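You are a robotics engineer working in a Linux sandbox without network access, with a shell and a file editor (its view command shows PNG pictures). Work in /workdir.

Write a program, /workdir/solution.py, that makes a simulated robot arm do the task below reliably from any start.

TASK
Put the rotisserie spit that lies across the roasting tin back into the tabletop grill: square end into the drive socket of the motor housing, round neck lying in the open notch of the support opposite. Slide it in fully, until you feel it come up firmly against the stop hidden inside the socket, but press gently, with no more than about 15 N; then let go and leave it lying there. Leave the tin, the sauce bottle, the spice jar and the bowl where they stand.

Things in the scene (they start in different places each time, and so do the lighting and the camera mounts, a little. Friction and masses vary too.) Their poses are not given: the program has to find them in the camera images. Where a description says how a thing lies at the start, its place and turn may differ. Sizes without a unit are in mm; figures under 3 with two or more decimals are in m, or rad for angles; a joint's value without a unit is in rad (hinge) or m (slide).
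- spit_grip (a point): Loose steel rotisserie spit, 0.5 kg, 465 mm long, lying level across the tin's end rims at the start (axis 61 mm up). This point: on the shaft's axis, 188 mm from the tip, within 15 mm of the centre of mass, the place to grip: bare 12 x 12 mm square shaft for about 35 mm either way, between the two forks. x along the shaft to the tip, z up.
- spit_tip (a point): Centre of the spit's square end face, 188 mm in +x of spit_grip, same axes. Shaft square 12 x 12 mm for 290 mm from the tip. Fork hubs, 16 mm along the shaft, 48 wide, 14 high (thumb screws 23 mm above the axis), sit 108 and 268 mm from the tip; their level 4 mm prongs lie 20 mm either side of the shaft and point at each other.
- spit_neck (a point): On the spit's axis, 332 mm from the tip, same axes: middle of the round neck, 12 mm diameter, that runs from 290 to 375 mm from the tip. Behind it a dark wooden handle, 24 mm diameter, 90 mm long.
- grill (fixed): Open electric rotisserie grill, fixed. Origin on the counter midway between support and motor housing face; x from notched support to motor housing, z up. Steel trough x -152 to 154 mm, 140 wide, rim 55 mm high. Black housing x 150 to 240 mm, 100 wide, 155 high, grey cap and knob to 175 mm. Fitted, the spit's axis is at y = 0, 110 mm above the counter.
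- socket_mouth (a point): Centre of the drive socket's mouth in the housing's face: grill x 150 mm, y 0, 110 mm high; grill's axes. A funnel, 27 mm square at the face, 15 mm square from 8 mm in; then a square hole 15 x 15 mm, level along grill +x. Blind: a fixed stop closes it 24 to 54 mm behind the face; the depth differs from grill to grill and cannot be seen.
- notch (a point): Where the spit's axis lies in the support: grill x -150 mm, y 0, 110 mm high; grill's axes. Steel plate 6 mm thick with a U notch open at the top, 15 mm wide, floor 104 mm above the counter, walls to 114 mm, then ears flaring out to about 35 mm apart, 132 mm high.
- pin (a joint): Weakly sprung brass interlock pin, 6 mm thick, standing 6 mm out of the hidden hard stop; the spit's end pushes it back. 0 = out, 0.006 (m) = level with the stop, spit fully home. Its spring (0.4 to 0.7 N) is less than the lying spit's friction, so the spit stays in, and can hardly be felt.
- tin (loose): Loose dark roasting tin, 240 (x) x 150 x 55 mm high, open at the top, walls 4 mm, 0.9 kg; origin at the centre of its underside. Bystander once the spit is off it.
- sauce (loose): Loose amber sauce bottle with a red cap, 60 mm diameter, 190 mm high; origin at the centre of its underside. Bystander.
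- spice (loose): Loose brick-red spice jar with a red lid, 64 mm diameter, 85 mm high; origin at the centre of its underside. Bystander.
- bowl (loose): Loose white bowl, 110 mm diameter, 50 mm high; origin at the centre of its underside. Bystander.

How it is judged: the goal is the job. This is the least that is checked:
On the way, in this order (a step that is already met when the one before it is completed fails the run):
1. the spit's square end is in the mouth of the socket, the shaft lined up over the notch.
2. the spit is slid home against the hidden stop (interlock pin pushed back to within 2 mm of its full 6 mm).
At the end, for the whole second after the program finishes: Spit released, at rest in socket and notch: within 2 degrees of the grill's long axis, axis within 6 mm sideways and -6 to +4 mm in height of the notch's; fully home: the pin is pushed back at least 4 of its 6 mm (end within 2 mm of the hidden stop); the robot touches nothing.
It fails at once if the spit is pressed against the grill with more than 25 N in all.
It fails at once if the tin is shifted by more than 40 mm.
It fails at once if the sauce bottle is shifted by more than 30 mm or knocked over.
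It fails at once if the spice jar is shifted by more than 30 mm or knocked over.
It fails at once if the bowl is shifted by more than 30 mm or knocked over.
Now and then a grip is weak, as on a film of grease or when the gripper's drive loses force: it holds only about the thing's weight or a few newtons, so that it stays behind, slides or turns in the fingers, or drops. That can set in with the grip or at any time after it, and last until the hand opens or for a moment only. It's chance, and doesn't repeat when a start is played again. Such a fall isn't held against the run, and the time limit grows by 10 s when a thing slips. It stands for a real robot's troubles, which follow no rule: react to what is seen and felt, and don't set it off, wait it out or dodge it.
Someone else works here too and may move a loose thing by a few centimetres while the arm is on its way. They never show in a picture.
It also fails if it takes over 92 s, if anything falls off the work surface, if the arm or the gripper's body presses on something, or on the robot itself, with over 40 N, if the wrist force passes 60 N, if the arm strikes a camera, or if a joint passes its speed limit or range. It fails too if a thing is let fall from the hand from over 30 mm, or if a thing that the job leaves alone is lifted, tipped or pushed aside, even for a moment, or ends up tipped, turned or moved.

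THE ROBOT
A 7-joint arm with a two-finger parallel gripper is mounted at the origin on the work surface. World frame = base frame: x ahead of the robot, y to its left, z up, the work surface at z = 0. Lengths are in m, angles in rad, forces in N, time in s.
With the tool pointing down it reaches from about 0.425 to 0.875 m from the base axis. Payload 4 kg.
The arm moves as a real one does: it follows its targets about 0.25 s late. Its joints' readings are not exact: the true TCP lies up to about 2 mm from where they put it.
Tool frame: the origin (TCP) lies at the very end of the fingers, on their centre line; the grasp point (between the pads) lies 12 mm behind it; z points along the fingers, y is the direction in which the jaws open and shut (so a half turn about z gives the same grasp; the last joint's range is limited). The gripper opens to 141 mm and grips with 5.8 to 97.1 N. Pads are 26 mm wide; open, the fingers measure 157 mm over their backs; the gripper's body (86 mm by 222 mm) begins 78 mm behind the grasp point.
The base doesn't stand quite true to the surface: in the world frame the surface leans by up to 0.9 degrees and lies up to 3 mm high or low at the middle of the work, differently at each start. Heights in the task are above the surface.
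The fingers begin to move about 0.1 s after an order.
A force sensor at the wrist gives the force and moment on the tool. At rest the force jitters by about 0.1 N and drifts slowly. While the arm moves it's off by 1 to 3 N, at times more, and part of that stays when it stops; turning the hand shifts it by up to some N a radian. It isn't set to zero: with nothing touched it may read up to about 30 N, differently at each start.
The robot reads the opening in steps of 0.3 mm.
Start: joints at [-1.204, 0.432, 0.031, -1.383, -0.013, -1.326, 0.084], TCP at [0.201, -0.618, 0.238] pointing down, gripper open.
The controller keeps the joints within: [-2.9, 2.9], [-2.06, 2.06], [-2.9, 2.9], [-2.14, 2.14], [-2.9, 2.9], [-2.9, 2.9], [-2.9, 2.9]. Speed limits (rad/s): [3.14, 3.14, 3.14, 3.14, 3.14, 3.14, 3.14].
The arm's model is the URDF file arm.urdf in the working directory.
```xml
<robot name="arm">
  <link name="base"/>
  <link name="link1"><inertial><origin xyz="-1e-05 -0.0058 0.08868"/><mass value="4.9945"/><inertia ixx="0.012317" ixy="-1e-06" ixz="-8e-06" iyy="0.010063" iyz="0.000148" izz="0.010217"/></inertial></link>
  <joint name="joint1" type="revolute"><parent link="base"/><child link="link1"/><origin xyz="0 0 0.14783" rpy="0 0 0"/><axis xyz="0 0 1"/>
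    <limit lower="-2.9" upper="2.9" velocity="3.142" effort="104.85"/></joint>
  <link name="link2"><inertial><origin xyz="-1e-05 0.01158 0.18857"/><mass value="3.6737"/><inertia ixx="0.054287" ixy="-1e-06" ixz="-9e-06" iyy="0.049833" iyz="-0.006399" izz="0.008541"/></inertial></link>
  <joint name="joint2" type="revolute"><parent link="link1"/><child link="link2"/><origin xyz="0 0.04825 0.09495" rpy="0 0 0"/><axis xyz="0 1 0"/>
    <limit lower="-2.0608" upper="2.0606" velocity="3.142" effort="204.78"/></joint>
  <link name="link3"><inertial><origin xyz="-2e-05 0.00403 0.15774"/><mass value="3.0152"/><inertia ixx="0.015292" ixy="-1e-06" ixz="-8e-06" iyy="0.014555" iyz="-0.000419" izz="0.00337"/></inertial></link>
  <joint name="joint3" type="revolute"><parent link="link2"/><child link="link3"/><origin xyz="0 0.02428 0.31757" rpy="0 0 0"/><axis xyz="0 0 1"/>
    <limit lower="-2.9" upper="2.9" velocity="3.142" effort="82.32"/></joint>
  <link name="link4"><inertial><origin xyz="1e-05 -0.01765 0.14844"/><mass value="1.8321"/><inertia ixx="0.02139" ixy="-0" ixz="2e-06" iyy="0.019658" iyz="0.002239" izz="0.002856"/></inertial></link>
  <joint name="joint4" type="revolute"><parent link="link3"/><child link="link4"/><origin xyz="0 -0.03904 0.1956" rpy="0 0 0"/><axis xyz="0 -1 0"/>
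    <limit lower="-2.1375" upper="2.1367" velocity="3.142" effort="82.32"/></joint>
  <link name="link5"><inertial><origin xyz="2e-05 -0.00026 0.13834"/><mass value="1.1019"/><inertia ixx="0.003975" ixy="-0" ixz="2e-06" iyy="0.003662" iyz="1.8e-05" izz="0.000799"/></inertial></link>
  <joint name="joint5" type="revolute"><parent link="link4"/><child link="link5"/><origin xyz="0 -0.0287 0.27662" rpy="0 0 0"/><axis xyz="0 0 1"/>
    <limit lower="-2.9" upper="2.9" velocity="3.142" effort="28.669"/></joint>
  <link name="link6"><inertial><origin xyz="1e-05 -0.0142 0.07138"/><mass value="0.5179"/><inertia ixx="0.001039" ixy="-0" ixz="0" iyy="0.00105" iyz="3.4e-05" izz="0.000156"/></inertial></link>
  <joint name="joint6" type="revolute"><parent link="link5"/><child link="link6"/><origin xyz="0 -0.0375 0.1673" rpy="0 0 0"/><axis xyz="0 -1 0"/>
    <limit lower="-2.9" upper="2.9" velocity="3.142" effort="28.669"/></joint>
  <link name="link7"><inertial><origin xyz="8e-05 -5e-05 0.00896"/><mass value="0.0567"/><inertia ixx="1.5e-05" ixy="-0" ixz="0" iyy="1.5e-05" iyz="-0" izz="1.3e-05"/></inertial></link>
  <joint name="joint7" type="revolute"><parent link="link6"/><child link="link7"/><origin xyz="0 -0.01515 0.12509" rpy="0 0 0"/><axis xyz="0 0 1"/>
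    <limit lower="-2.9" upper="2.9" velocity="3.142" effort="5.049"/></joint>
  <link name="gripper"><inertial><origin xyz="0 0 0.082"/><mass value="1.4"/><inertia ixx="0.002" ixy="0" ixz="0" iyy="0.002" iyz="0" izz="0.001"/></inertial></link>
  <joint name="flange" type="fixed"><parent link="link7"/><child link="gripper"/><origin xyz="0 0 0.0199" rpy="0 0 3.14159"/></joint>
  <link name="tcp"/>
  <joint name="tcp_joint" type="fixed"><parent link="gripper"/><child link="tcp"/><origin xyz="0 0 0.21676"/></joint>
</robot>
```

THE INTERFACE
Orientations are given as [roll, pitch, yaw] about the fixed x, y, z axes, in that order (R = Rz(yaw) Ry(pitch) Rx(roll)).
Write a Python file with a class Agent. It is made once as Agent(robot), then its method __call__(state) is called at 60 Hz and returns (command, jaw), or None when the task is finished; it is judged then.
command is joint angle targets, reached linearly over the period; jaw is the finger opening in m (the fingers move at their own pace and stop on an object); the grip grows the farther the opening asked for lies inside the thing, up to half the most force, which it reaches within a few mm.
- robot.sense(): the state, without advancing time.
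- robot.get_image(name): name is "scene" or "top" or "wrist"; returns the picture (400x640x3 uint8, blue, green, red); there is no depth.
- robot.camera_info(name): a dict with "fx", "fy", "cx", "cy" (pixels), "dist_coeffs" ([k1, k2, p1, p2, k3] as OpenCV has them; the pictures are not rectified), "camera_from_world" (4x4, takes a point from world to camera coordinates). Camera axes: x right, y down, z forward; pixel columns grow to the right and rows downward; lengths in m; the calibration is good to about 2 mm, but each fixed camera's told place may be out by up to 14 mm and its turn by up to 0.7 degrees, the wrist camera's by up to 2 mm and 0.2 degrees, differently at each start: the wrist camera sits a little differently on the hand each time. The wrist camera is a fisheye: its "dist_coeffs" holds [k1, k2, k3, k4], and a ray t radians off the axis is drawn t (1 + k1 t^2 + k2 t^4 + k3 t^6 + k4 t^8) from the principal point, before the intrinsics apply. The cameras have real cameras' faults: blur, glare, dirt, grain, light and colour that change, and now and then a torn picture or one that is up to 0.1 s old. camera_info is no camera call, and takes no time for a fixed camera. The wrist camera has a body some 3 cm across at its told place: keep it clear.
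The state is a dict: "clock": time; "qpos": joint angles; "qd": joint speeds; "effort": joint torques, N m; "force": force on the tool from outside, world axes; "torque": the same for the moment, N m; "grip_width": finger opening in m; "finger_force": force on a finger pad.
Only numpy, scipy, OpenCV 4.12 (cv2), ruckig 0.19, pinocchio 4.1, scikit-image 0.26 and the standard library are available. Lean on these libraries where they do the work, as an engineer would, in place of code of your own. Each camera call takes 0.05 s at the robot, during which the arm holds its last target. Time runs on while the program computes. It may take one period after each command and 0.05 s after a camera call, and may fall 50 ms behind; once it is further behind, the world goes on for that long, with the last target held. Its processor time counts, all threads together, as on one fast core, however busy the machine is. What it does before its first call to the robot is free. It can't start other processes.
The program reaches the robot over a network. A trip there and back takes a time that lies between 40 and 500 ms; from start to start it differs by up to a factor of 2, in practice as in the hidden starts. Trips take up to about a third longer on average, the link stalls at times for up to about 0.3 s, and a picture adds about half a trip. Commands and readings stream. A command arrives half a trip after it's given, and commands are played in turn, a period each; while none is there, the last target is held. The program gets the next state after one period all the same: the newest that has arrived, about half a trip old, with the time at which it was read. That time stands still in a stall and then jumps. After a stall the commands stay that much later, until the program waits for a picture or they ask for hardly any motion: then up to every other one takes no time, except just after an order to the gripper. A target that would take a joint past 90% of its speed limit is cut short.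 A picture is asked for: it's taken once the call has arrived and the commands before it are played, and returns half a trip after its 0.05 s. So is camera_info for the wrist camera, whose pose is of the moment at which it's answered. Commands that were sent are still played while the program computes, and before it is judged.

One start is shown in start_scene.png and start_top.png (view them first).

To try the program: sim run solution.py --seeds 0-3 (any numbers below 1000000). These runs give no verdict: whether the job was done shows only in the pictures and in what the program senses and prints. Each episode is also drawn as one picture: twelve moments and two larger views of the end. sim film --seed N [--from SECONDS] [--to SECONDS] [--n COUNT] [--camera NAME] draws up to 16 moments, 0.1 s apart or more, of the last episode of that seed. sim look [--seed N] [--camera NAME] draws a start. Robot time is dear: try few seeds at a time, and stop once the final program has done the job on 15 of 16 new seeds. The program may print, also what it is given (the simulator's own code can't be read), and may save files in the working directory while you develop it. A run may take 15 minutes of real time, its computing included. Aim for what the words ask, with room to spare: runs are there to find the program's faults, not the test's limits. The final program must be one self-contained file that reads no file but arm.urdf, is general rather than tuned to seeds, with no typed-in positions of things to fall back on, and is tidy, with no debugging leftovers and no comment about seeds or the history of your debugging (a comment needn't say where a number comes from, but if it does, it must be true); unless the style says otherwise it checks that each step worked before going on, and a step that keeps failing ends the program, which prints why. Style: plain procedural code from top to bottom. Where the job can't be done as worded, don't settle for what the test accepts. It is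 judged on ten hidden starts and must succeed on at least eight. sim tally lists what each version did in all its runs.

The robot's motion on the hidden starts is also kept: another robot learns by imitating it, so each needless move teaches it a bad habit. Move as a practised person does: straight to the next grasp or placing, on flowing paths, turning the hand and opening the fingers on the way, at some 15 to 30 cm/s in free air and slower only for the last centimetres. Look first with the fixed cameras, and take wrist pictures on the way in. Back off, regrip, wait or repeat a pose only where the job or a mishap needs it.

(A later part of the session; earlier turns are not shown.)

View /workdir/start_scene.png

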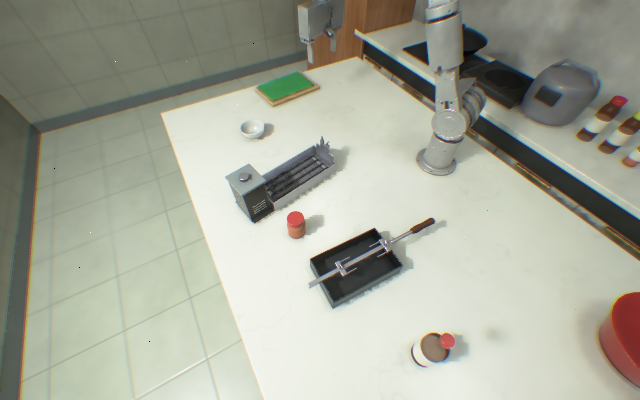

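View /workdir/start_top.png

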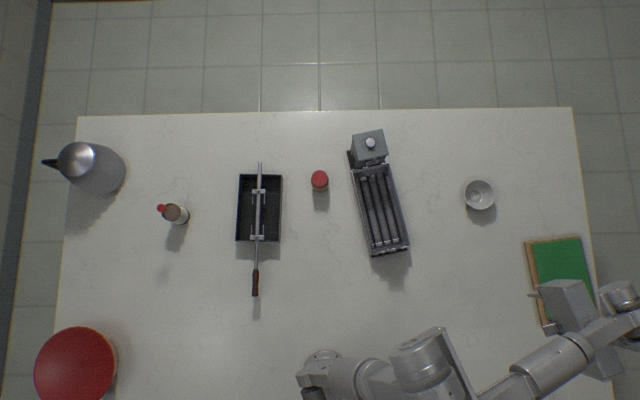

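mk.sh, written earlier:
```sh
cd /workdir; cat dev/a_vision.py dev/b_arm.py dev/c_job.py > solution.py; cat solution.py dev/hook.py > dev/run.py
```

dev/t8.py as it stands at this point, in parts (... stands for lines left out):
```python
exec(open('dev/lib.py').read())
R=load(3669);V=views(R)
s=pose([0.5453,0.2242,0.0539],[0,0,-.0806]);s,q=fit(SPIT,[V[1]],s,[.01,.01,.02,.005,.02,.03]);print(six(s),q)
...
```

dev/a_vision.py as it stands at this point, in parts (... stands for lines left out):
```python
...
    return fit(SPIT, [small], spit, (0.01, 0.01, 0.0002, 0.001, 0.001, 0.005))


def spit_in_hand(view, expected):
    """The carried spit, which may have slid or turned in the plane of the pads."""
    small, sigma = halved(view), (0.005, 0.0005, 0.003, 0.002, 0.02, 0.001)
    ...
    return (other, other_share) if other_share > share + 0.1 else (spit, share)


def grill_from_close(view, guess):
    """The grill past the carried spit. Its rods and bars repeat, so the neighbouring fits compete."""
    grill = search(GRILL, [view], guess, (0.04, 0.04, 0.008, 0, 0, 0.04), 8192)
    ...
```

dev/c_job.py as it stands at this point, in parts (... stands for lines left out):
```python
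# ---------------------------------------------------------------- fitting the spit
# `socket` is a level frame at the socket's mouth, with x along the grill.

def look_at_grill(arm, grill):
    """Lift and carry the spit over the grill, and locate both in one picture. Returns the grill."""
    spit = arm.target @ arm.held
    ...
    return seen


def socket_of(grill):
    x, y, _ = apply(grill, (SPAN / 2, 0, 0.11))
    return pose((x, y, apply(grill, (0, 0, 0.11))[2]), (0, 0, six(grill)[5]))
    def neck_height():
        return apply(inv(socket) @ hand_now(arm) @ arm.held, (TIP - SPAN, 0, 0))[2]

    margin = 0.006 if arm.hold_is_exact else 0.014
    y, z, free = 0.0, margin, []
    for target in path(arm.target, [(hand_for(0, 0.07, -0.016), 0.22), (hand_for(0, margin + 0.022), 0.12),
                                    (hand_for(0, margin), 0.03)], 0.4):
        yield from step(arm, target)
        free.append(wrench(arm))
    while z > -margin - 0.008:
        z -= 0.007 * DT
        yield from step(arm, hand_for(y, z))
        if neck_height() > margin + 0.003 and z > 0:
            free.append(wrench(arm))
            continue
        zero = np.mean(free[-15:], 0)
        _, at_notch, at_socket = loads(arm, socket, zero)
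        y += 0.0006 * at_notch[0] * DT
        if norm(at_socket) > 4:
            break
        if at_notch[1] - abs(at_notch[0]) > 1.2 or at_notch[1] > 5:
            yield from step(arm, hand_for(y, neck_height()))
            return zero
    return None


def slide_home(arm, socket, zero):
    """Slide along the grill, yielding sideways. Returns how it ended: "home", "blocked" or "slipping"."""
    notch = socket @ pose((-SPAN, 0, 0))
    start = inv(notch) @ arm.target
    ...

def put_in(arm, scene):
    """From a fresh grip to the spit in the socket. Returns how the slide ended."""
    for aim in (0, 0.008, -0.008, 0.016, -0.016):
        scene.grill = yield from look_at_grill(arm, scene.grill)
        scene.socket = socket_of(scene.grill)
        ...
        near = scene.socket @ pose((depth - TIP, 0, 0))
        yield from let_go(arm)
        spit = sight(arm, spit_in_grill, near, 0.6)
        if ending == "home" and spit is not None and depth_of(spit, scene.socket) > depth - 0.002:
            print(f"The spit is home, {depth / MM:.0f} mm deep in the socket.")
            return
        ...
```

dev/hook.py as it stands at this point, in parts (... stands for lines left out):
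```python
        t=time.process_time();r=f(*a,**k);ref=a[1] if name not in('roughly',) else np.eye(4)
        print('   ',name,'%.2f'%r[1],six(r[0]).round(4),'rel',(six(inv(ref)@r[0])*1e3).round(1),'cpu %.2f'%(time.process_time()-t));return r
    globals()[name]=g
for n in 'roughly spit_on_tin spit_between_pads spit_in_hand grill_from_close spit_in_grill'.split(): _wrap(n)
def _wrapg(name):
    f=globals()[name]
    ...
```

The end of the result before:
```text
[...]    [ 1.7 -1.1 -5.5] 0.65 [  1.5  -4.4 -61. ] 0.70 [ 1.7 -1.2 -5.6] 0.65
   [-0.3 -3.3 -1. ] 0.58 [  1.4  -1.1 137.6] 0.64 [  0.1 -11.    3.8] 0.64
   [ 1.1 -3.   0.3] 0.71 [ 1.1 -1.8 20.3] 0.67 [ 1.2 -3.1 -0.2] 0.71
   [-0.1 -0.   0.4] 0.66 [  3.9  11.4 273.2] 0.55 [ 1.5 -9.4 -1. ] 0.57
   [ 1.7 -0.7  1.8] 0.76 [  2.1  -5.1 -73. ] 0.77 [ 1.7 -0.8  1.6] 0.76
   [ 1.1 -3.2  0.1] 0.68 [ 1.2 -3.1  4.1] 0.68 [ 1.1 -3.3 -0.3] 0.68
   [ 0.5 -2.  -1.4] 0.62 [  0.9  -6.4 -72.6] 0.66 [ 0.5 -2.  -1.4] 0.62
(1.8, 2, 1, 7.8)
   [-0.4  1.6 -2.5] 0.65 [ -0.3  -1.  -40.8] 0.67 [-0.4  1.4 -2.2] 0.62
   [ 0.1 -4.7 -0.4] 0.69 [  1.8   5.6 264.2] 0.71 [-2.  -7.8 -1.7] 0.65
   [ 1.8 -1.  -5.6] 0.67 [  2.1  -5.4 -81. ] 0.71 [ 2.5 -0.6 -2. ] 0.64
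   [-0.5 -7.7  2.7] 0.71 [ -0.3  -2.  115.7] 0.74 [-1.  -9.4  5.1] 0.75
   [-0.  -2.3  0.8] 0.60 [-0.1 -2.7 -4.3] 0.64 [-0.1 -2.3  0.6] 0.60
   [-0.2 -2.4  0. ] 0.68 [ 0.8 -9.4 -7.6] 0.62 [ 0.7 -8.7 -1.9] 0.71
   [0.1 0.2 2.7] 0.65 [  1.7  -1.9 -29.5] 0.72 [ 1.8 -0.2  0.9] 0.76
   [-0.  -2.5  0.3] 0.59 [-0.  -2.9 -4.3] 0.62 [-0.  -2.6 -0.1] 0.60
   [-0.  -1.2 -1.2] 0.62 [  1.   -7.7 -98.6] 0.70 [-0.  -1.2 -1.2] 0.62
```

```bash
cd /workdir; cat > dev/t15.py <<'E'
exec(open('dev/lib.py').read())
out=[];rng=np.random.default_rng(0)
for n in (9705,9715,9697):
    V=views(load(n));w,v=V[4],V[5];h=w.hand
    v.covers.append((h,blocks([(-45,45),(-113,113),(85,300)],[(-16,16),(-30,30),(-2,90)])))
    for k in range(6):
        e=h@pose((0,0,.012));c=e@pose(rng.uniform(-1,1,3)*[.01,0,.005],(0,rng.uniform(-.3,.3)*(k>0),0));t=time.time()
        s=search(SPIT,[v],c,(.04,0,.045,0,.6,0),16384,(3,2,2,1));s,q=fit(SPIT,[v],s,(.01,.0005,.01,.001,.03,.0005),(2,2,2))
        print(n,(six(inv(e)@s)*1e3).round(1),'%.2f'%q,'%.2f'%(time.time()-t))
    out.append(draw(v,[(SPIT,s)],5))
tile(out)
E
python dev/t15.py
```

View /workdir/m.png

```text
9705 [11.7 -0.  -6.4  0.  13.9  0. ] 0.88 0.15
9705 [11.8 -0.  -6.4  0.  13.9  0. ] 0.91 0.08
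9705 [11.9 -0.  -6.4  0.  14.   0. ] 0.88 0.08
9705 [11.7 -0.  -6.4  0.  13.8  0. ] 0.91 0.08
9705 [11.6 -0.  -6.4  0.  13.8  0. ] 0.88 0.09
9705 [11.7 -0.  -6.4  0.  14.   0. ] 0.88 0.07
9715 [-16.5   0.  -10.5  -0.   -0.1  -0. ] 0.81 0.10
9715 [-16.1   0.   -9.1   0.   11.9  -0. ] 0.79 0.06
9715 [-16.6   0.  -11.1  -0.   -6.4   0. ] 0.81 0.06
9715 [-16.2   0.   -9.6   0.    6.8  -0. ] 0.81 0.06
9715 [-16.2   0.   -9.5   0.    8.4  -0. ] 0.81 0.05
9715 [-16.4   0.  -10.7  -0.   -2.7   0. ] 0.81 0.05
9697 [ 2.9 -0.  -2.4 -0.  -9.9  0. ] 0.92 0.12
9697 [  3.1  -0.   -2.4  -0.  -10.    0. ] 0.92 0.07
9697 [  3.1  -0.   -2.4  -0.  -10.1   0. ] 0.92 0.08
9697 [  3.1  -0.   -2.4  -0.  -10.1   0. ] 0.92 0.09
9697 [  3.1  -0.   -2.4  -0.  -10.1   0. ] 0.92 0.08
9697 [  3.1  -0.   -2.3  -0.  -10.1   0. ] 0.92 0.08
```

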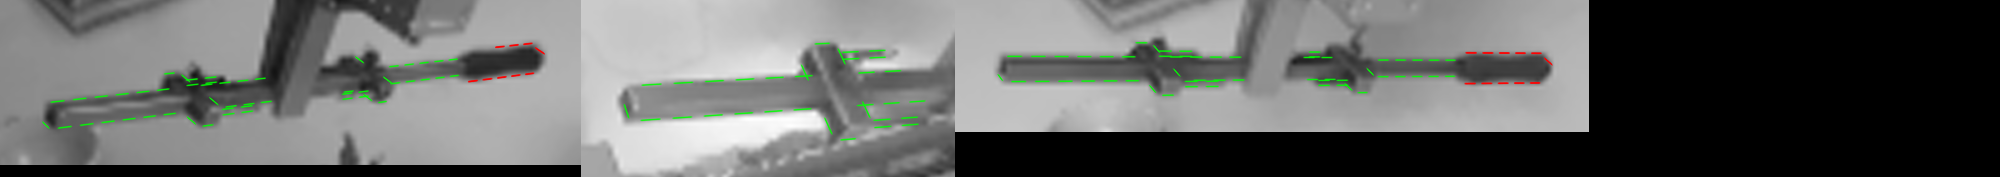

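```bash
cd /workdir; python - <<'E'
s=open('dev/a_vision.py').read()
a=s.index('def spit_in_hand');b=s.index('def grill_from_close')
s=s[:a]+'''def spit_from_side(view, expected):
    """The carried spit in the scene camera. Only its tilt is of use: that camera's place is not exact."""
    spit = search(SPIT, [view], expected, (0.045, 0, 0.05, 0, 0.6, 0), 16384, (3, 2, 2, 1))
    return fit(SPIT, [view], spit, (0.01, 0.0005, 0.01, 0.001, 0.03, 0.0005), (2, 2, 2))


def spit_in_hand(view, expected):
    """The carried spit, of known tilt, which may have slid between the pads."""
    small, sigma = halved(view), (0.005, 0.0004, 0.008, 0.002, 0.002, 0.001)
    spit, share = fit(SPIT, [small], expected, sigma)
    slid = search(SPIT, [small], expected, (0.03, 0, 0.008, 0, 0, 0), 1024, (3, 2, 1))
    slid, slid_share = fit(SPIT, [small], slid, sigma)
    return (slid, slid_share) if slid_share > share + 0.04 else (spit, share)


'''+s[b:]
s=s.replace("SOBOL =","HAND_COVER = blocks([(-45, 45), (-113, 113), (85, 300)], [(-16, 16), (-30, 30), (-2, 90)])\nSOBOL =")
open('dev/a_vision.py','w').write(s)
s=open('dev/c_job.py').read()
a=s.index('def look_at_grill');b=s.index('def socket_of')
s=s[:a]+'''def check_hold(arm, view):
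    """Bring the spit's pose in the hand up to date. Returns whether the hold is still fit to use."""
    hand = hand_now(arm)
    side = fixed_view(arm, "scene")
    side.covers.append((hand, HAND_COVER))
    spit, side_share = spit_from_side(side, hand @ arm.held)
    pitch = six(inv(hand) @ spit)[4]
    if side_share > 0.6 and (not arm.hold_is_exact or abs(pitch) > 0.035):
        arm.held, arm.hold_is_exact = pose(arm.held[:3, 3], (0, pitch, 0)), False

    spit, share = spit_in_hand(view, hand @ arm.held @ pose(rpy=(0, 0, arm.centring.yaw)))
    x, _, z = (inv(hand) @ spit)[:3, 3]
    if not arm.hold_is_exact or abs(x - arm.held[0, 3]) > 0.0025 or abs(z - arm.held[2, 3]) > 0.004:
        arm.held[:3, 3], arm.hold_is_exact = (x, arm.centring.y, max(z, 0.003)), False
    return (share > 0.4 or side_share > 0.6) and abs(six(arm.held)[4]) < 0.3 and abs(x) < 0.022


def look_at_grill(arm, grill):
    """Lift and carry the spit over the grill, and locate both in one picture. Returns the grill."""
    tip_drop = TIP * abs((arm.target @ arm.held)[2, 0])
    viewpoint = grill @ pose((-0.032, 0.02, 0.245), (0, -0.33, 0))      # tipped up to see the socket
    yield from move(arm, (arm.target @ pose((0, 0, 0.02)), 0.12),
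                    (raised(arm.target, max(0.165 + tip_drop, arm.target[2, 3] + 0.03)), 0.25), (viewpoint, 0.28))
    yield from settle(arm)
    for _ in range(3):
        view = wrist_view(arm)
        usable = check_hold(arm, view)
        view.covers.append((hand_now(arm) @ arm.held, SPIT_COVER))
        seen, share = grill_from_close(view, grill)
        if usable and share > 0.58:
            return seen
    if usable:
        raise Failure("the wrist camera doesn't show the grill")
    yield from set_down(arm, grill)
    raise Mishap("the spit turned or slid too far in the fingers")


'''+s[b:]
a=s.index('    margin = 0.006 if');b=s.index('def slide_home')
s=s[:a]+'''    margin = 0.006 if arm.hold_is_exact else 0.014
    approach = path(arm.target, [(hand_for(0, 0.07, -0.016), 0.22), (hand_for(0, margin + 0.022), 0.12),
                                 (hand_for(0, margin), 0.03)], 0.4)
    y, z, hanging = 0.0, margin, [wrench(arm)] * 30
    while z > -margin - 0.01:
        z -= 0 if approach else 0.007 * DT
        yield from step(arm, approach.pop(0) if approach else hand_for(y, z))
        height = neck_height()
        near = height < margin + 0.003
        if not near:
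            hanging.append(wrench(arm))
        if height > margin + 0.02:
            continue
        zero = np.mean(hanging[-25:-8], 0)
        _, at_notch, at_socket = loads(arm, socket, zero)
        y += 0.0006 * at_notch[0] * DT if near else 0
        if norm(at_socket) > 4:
            break
        if at_notch[1] > 4.5 or (near and at_notch[1] - abs(at_notch[0]) > 1.2):
            yield from step(arm, hand_for(y, height))
            return zero
    return None


'''+s[b:]
s=s.replace("(0, 0.008, -0.008, 0.016, -0.016)","(0, 0.006, -0.006, 0.014, -0.014)").replace("> depth - 0.002:","> depth - 0.003:")
open('dev/c_job.py','w').write(s)
s=open('dev/hook.py').read()
s=s.replace("spit_in_hand grill","spit_from_side spit_in_hand grill")
open('dev/hook.py','w').write(s)
E
sh dev/mk.sh; cat > dev/t16.py <<'E'
exec(open('dev/lib.py').read())
for n,k in [(9705,3),(9715,3),(9697,3),(6521,2),(6431,2),(6457,2),(6363,2),(5576,2),(5596,2)]:
    g,l=views(load(n))[k:k+2];held=inv(g.hand)@spit_between_pads(g,g.hand@pose((0,0,.012)))[0];e=l.hand@held;o=[]
    for d in ((0,0,0),(.004,0,0),(-.008,0,.005),(.015,0,.004),(-.02,0,0)):
        s,q=spit_in_hand(l,e@pose(d));o.append((six(inv(e)@s)[[0,2]]*1e3).round(1))
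    print(n,*o)
E
python dev/t16.py
cat > dev/hook_inj.py <<'E'

# test only: loosen the fingers at a chosen moment, chosen by the start's force offset
_CASES=CASES
_B=Agent
_phase=[None,0]
def _mark(name):
    f=globals()[name]
    def g(arm,*a,**k):
        _phase[:]=[name,0];r=yield from f(arm,*a,**k);_phase[:]=[None,0];return r
    globals()[name]=g
for n in 'look_at_grill lay_in_notch slide_home approach_fallen approach_tin'.split(): _mark(n)
class Agent(_B):
    def __init__(s,r):
        super().__init__(r);s.left=None
        for i,c in enumerate(_CASES):
            try: os.close(os.open('/workdir/data/lock_%s_%d'%(TAG,i),os.O_CREAT|os.O_EXCL));s.case=c;break
            except FileExistsError: pass
        print('CASE',s.case)
    def __call__(s,st):
        c=super().__call__(st);_phase[1]+=1
        name,t,dur,jaw=s.case
        if s.left is None and _phase[0]==name and _phase[1]>=t*60: s.left=int(dur*60);print('INJECT',st['clock'])
        if s.left and c is not None: s.left-=1;return c[0],jaw
        return c
E
cat > dev/inj.sh <<'E'
cd /workdir; (cat dev/run.py; echo "CASES=$2"; echo "TAG='$RANDOM$RANDOM'"; cat dev/hook_inj.py) > dev/run_inj.py; sim run dev/run_inj.py --seeds $1 | cut -c1-190
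E
bash dev/inj.sh 7,8,9 "[('look_at_grill',0.1,0.6,.016),('look_at_grill',1.5,0.4,.016),('lay_in_notch',1.6,0.4,.016)]"
```

```text
9705 [-0.1  0.5] [ 1.  -0.1] [ 0.4 -0.2] [ 0.4 -0.4] [ 0.4 -0.3]
9715 [-0.3 -4.4] [-2.3 -6.6] [-2.4 -5.3] [-2.4 -5.5] [-2.3 -6.6]
9697 [ 1.4 -0.9] [ 1.9 -0.8] [ 1.5 -1. ] [ 1.6 -1. ] [ 1.6 -1.1]
6521 [-0.3 -3.2] [-0.2 -5.8] [-0.3 -3.8] [-0.3 -3.8] [ 1.6 -6.3]
6431 [ 0.8 -1.4] [ 0.9 -1.4] [ 0.8 -1.4] [ 0.9 -1.4] [ 1.  -1.6]
6457 [-0.  -0.7] [ 1.6 -0.6] [ 0.  -0.8] [ 0.  -0.9] [ 1.2 -1.5]
6363 [0.2 0.5] [1.6 0.4] [1.5 0.4] [1.5 0.3] [1.5 0.3]
5576 [ 0.9 -1.4] [ 0.9 -1.4] [ 0.9 -1.4] [ 0.9 -1.4] [ 0.9 -1.5]
5596 [ 0.1 -0.9] [ 0.2 -1.3] [ 0.1 -0.7] [ 0.1 -0.9] [ 0.2 -1. ]
seed 7: ran (32.95 s, 0.88 s of it while the program computed)
  peaks (forces smoothed over 0.04 s; joint_speed as a share of its limit): {'wrist_N': 10.61, 'joint_speed': 0.22}
  printed:
    /workdir/data/run_217252309.pkl
    CASE ('look_at_grill', 0.1, 0.6, 0.016)
        roughly 0.73 [ 0.5481 -0.2249  0.      0.0001 -0.0001 -0.1134] rel [ 548.1 -224.9    0.     0.1   -0.1 -113.4] cpu 0.35
        roughly 0.91 [ 0.5467  0.2079  0.061   0.     -0.0001  0.2359] rel [546.7 207.9  61.    0.   -0.1 235.9] cpu 0.17
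        spit_on_tin 0.97 [ 0.5409  0.2107  0.0638  0.     -0.0001  0.2267] rel [-5.   4.   2.8  0.  -0.  -9.3] cpu 0.13
      approach_tin 0.0-5.7 
        spit_between_pads 0.93 [ 0.5408  0.2124  0.0638 -0.0004  0.0004  0.2269] rel [ 0.3  2.5 -0.   0.   0.   3. ] cpu 0.03
      grip 5.7-8.1 
    INJECT 8.1917
    Gripping afresh: the spit slipped out of the fingers.
        spit_on_tin 0.97 [ 0.5404  0.2123  0.0638  0.     -0.0001  0.2263] rel [-0.1  1.7  0.   0.   0.  -0.4] cpu 0.13
      approach_tin 9.2-10.8 
      grip 10.8-13.1 
        spit_from_side 0.84 [ 0.5008 -0.1969  0.2557  0.0002 -0.3337 -0.1135] rel [-13.9   0.    4.1  -0.   -3.2  -0. ] cpu 0.11
        spit_in_hand 0.82 [ 0.5152 -0.1987  0.2564 -0.0008 -0.3305 -0.1104] rel [ 0.1 -0.1  0.1 -0.  -0.   0. ] cpu 0.04
        grill_from_close 0.75 [ 0.5403 -0.2197 -0.0014  0.0063 -0.0005 -0.1115] rel [-8.3  4.3 -1.4  6.3 -0.4  1.9] cpu 0.23
      look_at_grill 13.1-17.2 (array([ 0.    ,  0.0025,  0.0118,  0.    , -0.    ,  0.    ]), True)
      lay_in_notch 17.2-21.1 [ -11.    -0.2   -1.4 -311.    -0.1   -1.4]
      slide_home 21.1-28.5 ('home', array([  38.8,   -0.7,   -3.4, -261.2,   -0.5,   -0.8]), 'peak push/notch/socket/sum', array([ 9.6,  6. ,  2.7, 15.8]))
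      let_go 28.5-31.2 
        spit_in_grill 0.85 [ 0.5415 -0.2203  0.1085  0.0001  0.     -0.1114] rel [ 0.5  0.2 -0.1  0.1  0.   0.1] cpu 0.04
    The spit is home, 39 mm deep in the socket.
seed 8: ran (41.45 s, 1.51 s of it while the program computed)
  peaks (forces smoothed over 0.04 s; joint_speed as a share of its limit): {'wrist_N': 33.63, 'joint_speed': 0.21}
  printed:
    /workdir/data/run_217252318.pkl
    CASE ('look_at_grill', 1.5, 0.4, 0.016)
        roughly 0.71 [ 0.5498  0.2527  0.0001 -0.0001 -0.0001  0.1123] rel [549.8 252.7   0.1  -0.1  -0.1 112.3] cpu 0.33
        roughly 0.91 [ 0.5234 -0.2856  0.061   0.     -0.     -0.3139] rel [ 523.4 -285.6   61.     0.    -0.  -313.9] cpu 0.17
        spit_on_tin 0.98 [ 0.5222 -0.2726  0.0591  0.     -0.     -0.3086] rel [-5.2 12.  -2.  -0.  -0.   5.2] cpu 0.12
      approach_tin 0.0-4.0 
        spit_between_pads 0.96 [ 0.5226 -0.2709  0.0591 -0.0006 -0.0004 -0.311 ] rel [-0.1  2.4 -0.  -0.   0.  -1.3] cpu 0.02
      grip 4.0-6.2 
    INJECT 7.7333
    Gripping afresh: the spit slipped out of the fingers.
        roughly 0.74 [ 0.5497  0.2527  0.0003 -0.0001 -0.0003  0.1121] rel [549.7 252.7   0.3  -0.1  -0.3 112.1] cpu 0.11
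        roughly 0.67 [ 0.558   0.2572 -0.     -0.0002 -0.0001  0.1091] rel [558.  257.2  -0.   -0.2  -0.1 109.1] cpu 0.12
      approach_fallen 8.5-17.2 [ 0.5206 -0.0546 -0.0052  0.      0.0098 -0.1672]
      grip 17.2-22.0 
        spit_from_side 0.66 [ 0.5301  0.2727  0.2673 -0.0002 -0.3248  0.1117] rel [22.  -0.  20.9  0.   5.2  0. ] cpu 0.11
        spit_in_hand 0.75 [ 0.5122  0.2708  0.2517  0.0003 -0.3248  0.1103] rel [-0.2  0.1 11.9  0.  -0.   0. ] cpu 0.04
        grill_from_close 0.92 [ 0.5396  0.2613 -0.0005  0.      0.0001  0.1115] rel [-9.3  9.7 -0.6  0.1  0.3 -0.8] cpu 0.23
      look_at_grill 22.0-25.4 (array([-0.001 ,  0.0024,  0.0073,  0.    ,  0.0052,  0.    ]), False)
      lay_in_notch 25.4-30.5 [ -11.     0.1   -2.2 -311.     0.    -2.2]
      slide_home 30.5-37.1 ('home', array([  31.9,   -0.2,   -4.4, -268.1,   -0.4,   -1.9]), 'peak push/notch/socket/sum', array([10.1,  7.6,  2.8, 16.6]))
      let_go 37.1-39.7 
        spit_in_grill 0.89 [ 0.5335  0.2596  0.1095 -0.     -0.      0.1136] rel [-0.1 -1.  -0.  -0.  -0.   2.1] cpu 0.03
    The spit is home, 32 mm deep in the socket.
seed 9: ran (50.92 s, 1.74 s of it while the program computed)
  peaks (forces smoothed over 0.04 s; joint_speed as a share of its limit): {'wrist_N': 8.89, 'joint_speed': 0.3}
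  printed:
    /workdir/data/run_217252320.pkl
    CASE ('lay_in_notch', 1.6, 0.4, 0.016)
        roughly 0.57 [ 0.5635 -0.1727  0.      0.     -0.0001  0.1155] rel [ 563.5 -172.7    0.     0.    -0.1  115.5] cpu 0.35
        roughly 0.88 [ 0.5645  0.246   0.061   0.     -0.      0.1325] rel [564.5 246.   61.    0.   -0.  132.5] cpu 0.15
        spit_on_tin 0.97 [ 0.5495  0.2403  0.0555  0.     -0.      0.1327] rel [-15.6  -3.6  -5.5  -0.   -0.    0.2] cpu 0.13
      approach_tin 0.0-5.3 
        spit_between_pads 0.74 [ 0.5493  0.2403  0.0555 -0.0002 -0.0002  0.1377] rel [-0.2  0.4  0.   0.  -0.   5.2] cpu 0.03
      grip 5.3-7.7 
        spit_from_side 0.84 [ 0.5153 -0.1575  0.2519  0.0001 -0.3198  0.1159] rel [-10.6   0.   -0.9  -0.    9.9  -0. ] cpu 0.10
        spit_in_hand 0.78 [ 0.5254 -0.1562  0.2569 -0.0017 -0.3298  0.1214] rel [ 0.6  0.1  0.7  0.  -0.   0. ] cpu 0.04
        grill_from_close 0.88 [ 0.5493 -0.1759 -0.0012 -0.0001  0.0005  0.1083] rel [-14.5  -1.5  -1.3  -0.1   0.6  -7.2] cpu 0.28
      look_at_grill 7.7-11.1 (array([-0.0004,  0.0004,  0.0118,  0.    , -0.    ,  0.    ]), True)
    INJECT 13.1417
      lay_in_notch 11.1-13.6 [ -10.    -0.5   13.3 -310.    -0.7   12.6]
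    Gripping afresh: the spit slipped out of the fingers.
        roughly 0.51 [ 0.5641 -0.1729 -0.0012 -0.0001  0.0004  0.116 ] rel [ 564.1 -172.9   -1.2   -0.1    0.4  116. ] cpu 0.11
        roughly 0.56 [ 0.5484 -0.1677 -0.0013  0.0001  0.0005  0.1081] rel [ 548.4 -167.7   -1.3    0.1    0.5  108.1] cpu 0.17
      approach_fallen 14.0-23.6 [ 0.5182 -0.178   0.0751 -0.      0.3178  0.1135]
      grip 23.6-29.6 
        spit_from_side 0.82 [ 0.5014 -0.1605  0.2468  0.0001 -0.3227  0.1084] rel [-12.3   0.   -4.5  -0.    6.1  -0. ] cpu 0.15
        spit_in_hand 0.69 [ 0.5123 -0.1592  0.2523 -0.0017 -0.3227  0.1139] rel [-0.1  0.2 -2.9  0.   0.   0. ] cpu 0.04
        grill_from_close 0.83 [ 0.5495 -0.1758 -0.0011  0.0007 -0.0009  0.1075] rel [ 0.2  0.1  0.1  0.8 -1.5 -0.8] cpu 0.26
      look_at_grill 29.6-32.5 (array([-0.0001,  0.0004,  0.009 ,  0.    ,  0.0061,  0.    ]), False)
      lay_in_notch 32.5-37.4 [ -11.    -0.2   -0.4 -311.    -0.1   -0.3]
      slide_home 37.4-46.6 ('home', array([  48.6,   -1.2,   -3.8, -251.4,   -1.7,   -1.2]), 'peak push/notch/socket/sum', array([ 7.3,  7.9,  1.8, 10.6]))
      let_go 46.6-49.2 
        spit_in_grill 0.92 [ 0.5604 -0.1741  0.1088  0.     -0.      0.1045] rel [ 0.5  0.6 -0.   0.  -0.  -3. ] cpu 0.04
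    The spit is home, 49 mm deep in the socket.
seed 7 drawn, picture: /workdir/pics/film_15_7.png
seed 8 drawn, picture: /workdir/pics/film_15_8.png
seed 9 drawn, picture: /workdir/pics/film_15_9.png
3 run
```

View /workdir/pics/film_15_8.png

```bash
cd /workdir; python -c "
exec(open('dev/lib.py').read())
R=load(2318);table(R,18.5,22.6,5);V=views(R);print([(v.name,v.clock) for v in V])
S=pose([0.5206,-0.0546,-0.0052],[0,0.0098,-0.1672])
out=[draw(v,[(SPIT,S)],2) for v in V[5:7]]
vs=[halved(v) for v in V[5:7]]
for z in (-.005,0,.005,.01,.015):
  s,q=fit(SPIT,vs,pose((0,0,z+.005))@S,(.01,.01,.01,.2,.02,.02));print(six(s),q)
tile(out+[R['pics'][k][1] for k in (3,4,5,6)])"
```

View /workdir/m.png

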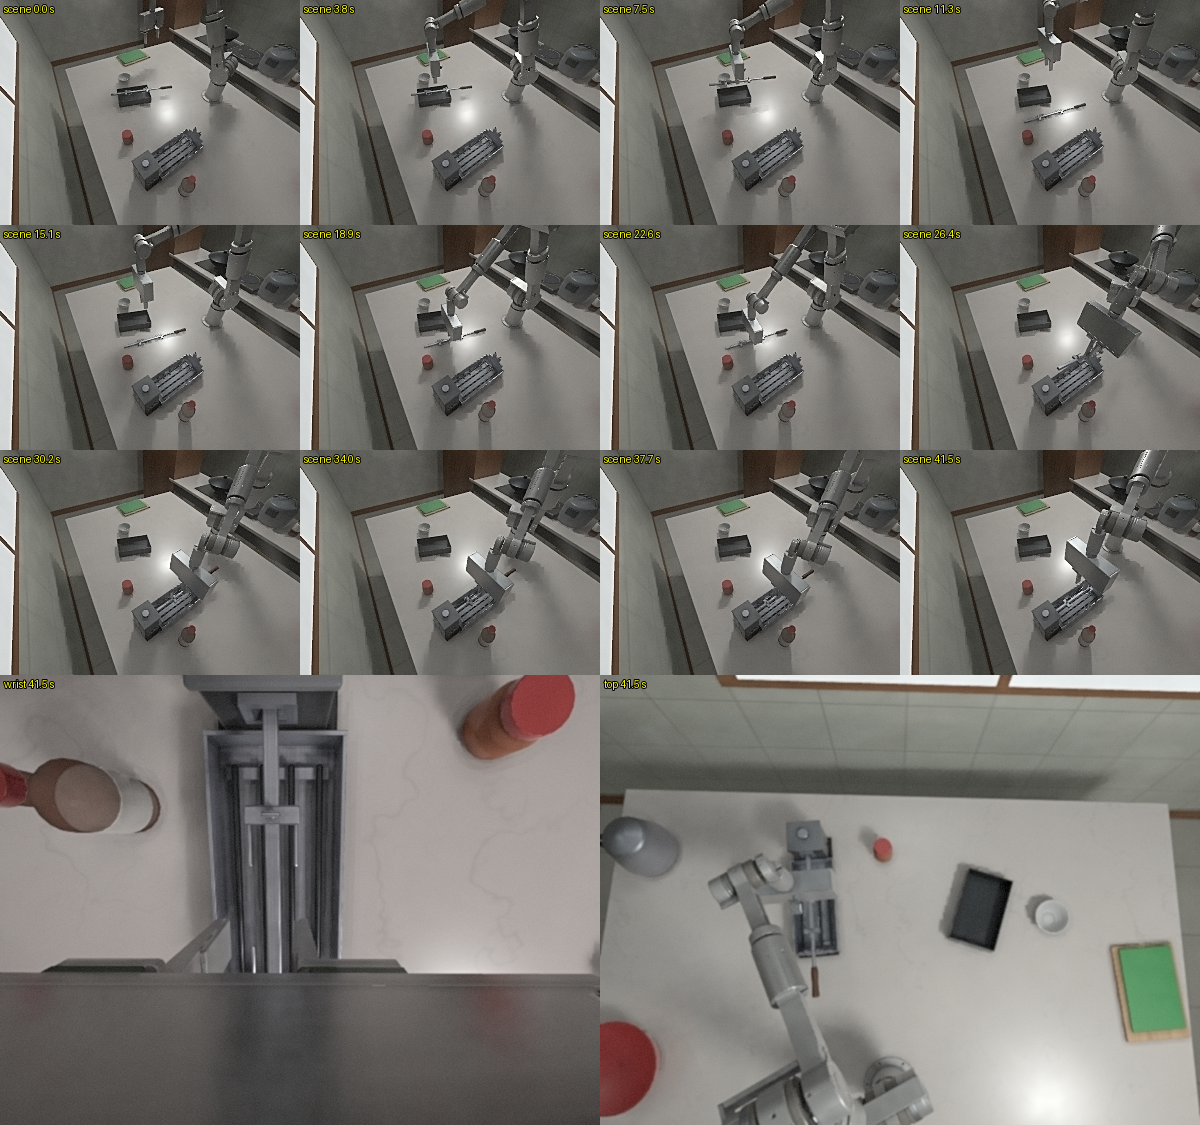

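```text
 18.57 [522.8  32.8  24.8] [  0.7 -11.5  39.5] [6.6 1.  3.9] [ 0.056 -0.019 -0.091] 40.0 39.9 0.0
 18.66 [522.8  32.8  24.8] [ 0.4 -8.9 28.1] [6.8 1.1 3. ] [ 0.064  0.007 -0.075] 40.0 39.9 0.0
 18.73 [522.8  32.8  24.8] [ 0.2 -7.1 20. ] [6.1 0.7 3.1] [ 0.069  0.006 -0.071] 40.0 39.9 0.0
 18.82 [522.8  32.8  24.8] [-0.2 -4.8 10.6] [6.3 1.2 3.1] [ 0.063  0.014 -0.074] 40.0 39.9 0.0
 18.91 [522.8  32.8  24.8] [-0.1 -3.2  5.9] [6.1 1.1 2.7] [ 0.066  0.028 -0.074] 40.0 39.9 0.0
 18.98 [522.8  32.8  24.8] [-0.  -2.1  3.4] [5.9 1.1 3.6] [ 0.069  0.021 -0.076] 40.0 39.9 0.0
 19.07 [522.8  32.8  24.8] [ 0.1 -1.2  1.8] [5.9 0.9 3.8] [ 0.061  0.016 -0.07 ] 40.0 39.9 0.0
 19.16 [522.8  32.8  24.7] [ 0.1 -0.6  1. ] [5.9 0.8 3.4] [ 0.06   0.012 -0.071] 40.0 39.9 0.0
 19.23 [522.8  32.8  24.6] [ 0.1 -0.3  0.8] [6.1 1.4 3.4] [ 0.059  0.016 -0.068] 40.0 39.9 0.0
 19.32 [522.7  32.8  24. ] [ 0.1 -0.1  1.1] [6.2 0.9 3.4] [ 0.059  0.018 -0.073] 40.0 39.9 0.0
 19.40 [522.7  32.8  23.1] [ 0.1 -0.   1.9] [6.2 1.1 3.7] [ 0.045  0.017 -0.071] 40.0 39.9 0.0
 19.49 [522.7  32.8  21.9] [0.1 0.  3. ] [6.  1.2 3.7] [ 0.068  0.013 -0.066] 40.0 39.9 0.0
 19.57 [522.7  32.8  20.6] [0.1 0.  4. ] [5.9 0.9 3.3] [ 0.061  0.02  -0.081] 40.0 39.9 0.0
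 19.65 [522.7  32.8  19.4] [ 0.1 -0.   4.7] [5.7 1.  3.9] [ 0.06   0.024 -0.074] 40.0 39.9 0.0
 19.74 [522.7  32.8  18.1] [ 0.1 -0.   5.1] [5.8 1.2 3.8] [ 0.061  0.019 -0.072] 40.0 39.9 0.0
 19.82 [522.7  32.8  16.9] [ 0.1 -0.   5.4] [5.8 1.1 3.5] [ 0.068  0.025 -0.07 ] 40.0 39.9 0.0
 19.90 [522.7  32.8  15.6] [ 0.1 -0.   5.7] [5.9 1.1 3.8] [ 0.053  0.021 -0.072] 40.0 39.9 0.0
 19.98 [522.7  32.8  14.4] [ 0.  -0.   5.8] [6.1 1.1 3.5] [ 0.056  0.024 -0.074] 40.0 39.9 0.0
 20.07 [522.6  32.8  13.1] [ 0.  -0.   5.7] [5.8 1.1 3.9] [ 0.063  0.011 -0.069] 40.0 39.9 0.0
 20.15 [522.6  32.8  11.9] [ 0.  -0.   5.9] [6.  1.1 3.6] [ 0.061  0.023 -0.072] 40.0 39.9 0.0
 20.23 [522.6  32.8  10.6] [ 0.  -0.1  5.9] [6.1 1.  3.6] [ 0.059  0.03  -0.082] 40.0 39.9 0.0
 20.32 [522.6  32.8   9.4] [ 0.1 -0.1  5.8] [6.2 0.6 3.8] [ 0.068  0.034 -0.074] 40.0 39.9 0.0
 20.41 [522.6  32.8   8.1] [ 0.1 -0.1  5.8] [6.  0.9 3.7] [ 0.06   0.012 -0.075] 40.0 39.9 0.0
 20.49 [522.6  32.8   6.9] [ 0.1 -0.1  5.8] [5.6 1.2 3.6] [ 0.057  0.034 -0.075] 40.0 39.9 0.0
 20.57 [522.6  32.8   5.6] [ 0.1 -0.1  6. ] [5.8 0.9 3.6] [ 0.061  0.028 -0.08 ] 40.0 39.9 0.0
 20.65 [522.6  32.8   4.4] [ 0.1 -0.1  5.9] [6.1 1.1 3.7] [ 0.056  0.023 -0.075] 40.0 39.9 0.0
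 20.73 [522.5  32.8   3.1] [ 0.1 -0.1  6.1] [6.1 1.1 3.7] [ 0.052  0.023 -0.077] 40.0 39.9 0.0
 20.82 [522.5  32.8   1.9] [ 0.1 -0.1  5.9] [6.1 0.9 3.6] [ 0.055  0.029 -0.074] 40.0 39.9 0.0
 20.91 [522.5  32.8   0.6] [ 0.1 -0.1  5.9] [6.3 1.  3.7] [ 0.064  0.021 -0.074] 40.0 39.9 0.0
 20.99 [522.5  32.8  -0.6] [ 0.1 -0.1  5.9] [5.8 0.9 3.8] [ 0.057  0.015 -0.074] 40.0 39.9 0.0
 21.07 [522.5  32.8  -1.9] [ 0.1 -0.1  5.9] [5.7 1.2 3.6] [ 0.056  0.027 -0.07 ] 40.0 39.9 0.0
 21.16 [522.5  32.8  -3.1] [ 0.1 -0.1  5.9] [6.1 0.9 3.6] [ 0.06   0.028 -0.076] 40.0 39.9 0.0
 21.24 [522.5  32.8  -4.4] [ 0.1 -0.1  5.9] [6.3 1.  3.7] [ 0.054  0.018 -0.062] 40.0 39.9 0.0
 21.32 [522.5  32.8  -5.6] [ 0.1 -0.1  6. ] [6.  1.  3.7] [ 0.07   0.026 -0.074] 40.0 39.9 0.0
 21.40 [522.4  32.8  -6.9] [ 0.1 -0.1  6.4] [5.9 1.2 6.3] [ 0.069  0.068 -0.086] 40.0 39.9 0.0
 21.48 [522.4  32.8  -0.1] [ 0.1 -0.1 -0.5] [ 5.2  1.3 22.8] [ 0.21  -0.016 -0.193] 4.0 39.9 10.5
 21.57 [522.4  32.8  -0.1] [ 0.1 -0.1 -0.6] [ 2.7  1.3 29. ] [ 0.276  0.833 -0.193] 4.0 39.9 12.4
 21.66 [522.4  32.8  -0.1] [ 0.1 -0.1 -0.6] [ 0.6  1.3 37.2] [ 0.379  1.147 -0.232] 4.0 39.9 17.0
 21.74 [522.4  32.8  -0.1] [ 0.3  0.5 -0.6] [ 2.4 -0.4 36.7] [ 0.899  1.053 -0.082] 4.0 37.9 16.7
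 21.82 [522.4  32.8  -0.1] [ 0.6  4.1 -0.6] [ 4.7  5.5 29.6] [ 0.643  0.312 -0.071] 4.0 28.1 13.3
 21.89 [522.4  32.8  -0.1] [ 0.8  3.2 -0.6] [ 5.7  3.4 26.5] [ 0.488  0.072 -0.084] 4.0 19.1 12.7
 21.98 [522.4  32.8  -0.1] [ 0.9  3.9 -0.6] [ 5.3  5.3 23.8] [ 0.814  0.152 -0.086] 4.0 11.8 56.2
 22.07 [522.4  32.8  -0. ] [ 0.9  3.9 -0.6] [ 5.3  3.8 22.8] [ 0.752  0.123 -0.073] 4.0 11.8 55.7
 22.15 [522.5  32.8   1.1] [ 0.9  3.9 -1.7] [ 5.4  4.4 22.5] [ 0.865  0.155 -0.073] 4.0 11.8 55.5
 22.24 [522.5  32.8   4.8] [ 0.8  3.9 -5.5] [ 5.4  4.  22.3] [ 0.807  0.127 -0.075] 4.0 11.8 55.4
 22.32 [522.5  32.8  12.9] [  0.8   3.9 -13.6] [ 5.5  4.2 21.9] [ 0.806  0.133 -0.069] 4.0 11.8 55.2
 22.41 [522.6  32.8  26.2] [  0.7   3.9 -26.8] [ 5.4  3.9 18.6] [ 0.747  0.125 -0.066] 4.0 11.8 53.8
 22.48 [522.6  32.8  43.7] [  0.8   3.9 -44.2] [8.  3.2 6.6] [ 0.549 -0.399 -0.092] 4.0 11.8 50.2
 22.57 [522.6  32.8  63.7] [ -2.9   2.8 -63. ] [ 5.7  1.2 -2.9] [ 0.086  0.018 -0.079] 4.0 11.8 48.5
[('top', 0.3167), ('wrist', 3.9583), ('wrist', 6.2417), ('top', 12.2167), ('scene', 12.4583), ('wrist', 15.0833), ('wrist', 17.25), ('wrist', 25.4333), ('scene', 25.65), ('wrist', 40.0167)]
[ 0.5209 -0.0551 -0.004  -0.0171  0.0032 -0.1683] 0.6326318772653678
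[ 0.5209 -0.0553 -0.0035 -0.0204  0.0038 -0.1676] 0.6327930070632228
[ 0.5209 -0.0553 -0.0032 -0.0255  0.0034 -0.1686] 0.6226307808920506
[ 0.521  -0.0549 -0.0035 -0.0052  0.0055 -0.1704] 0.5980221764216808
[ 0.5199 -0.0536  0.0203  0.0266  0.0126 -0.1618] 0.38506388863902996
```

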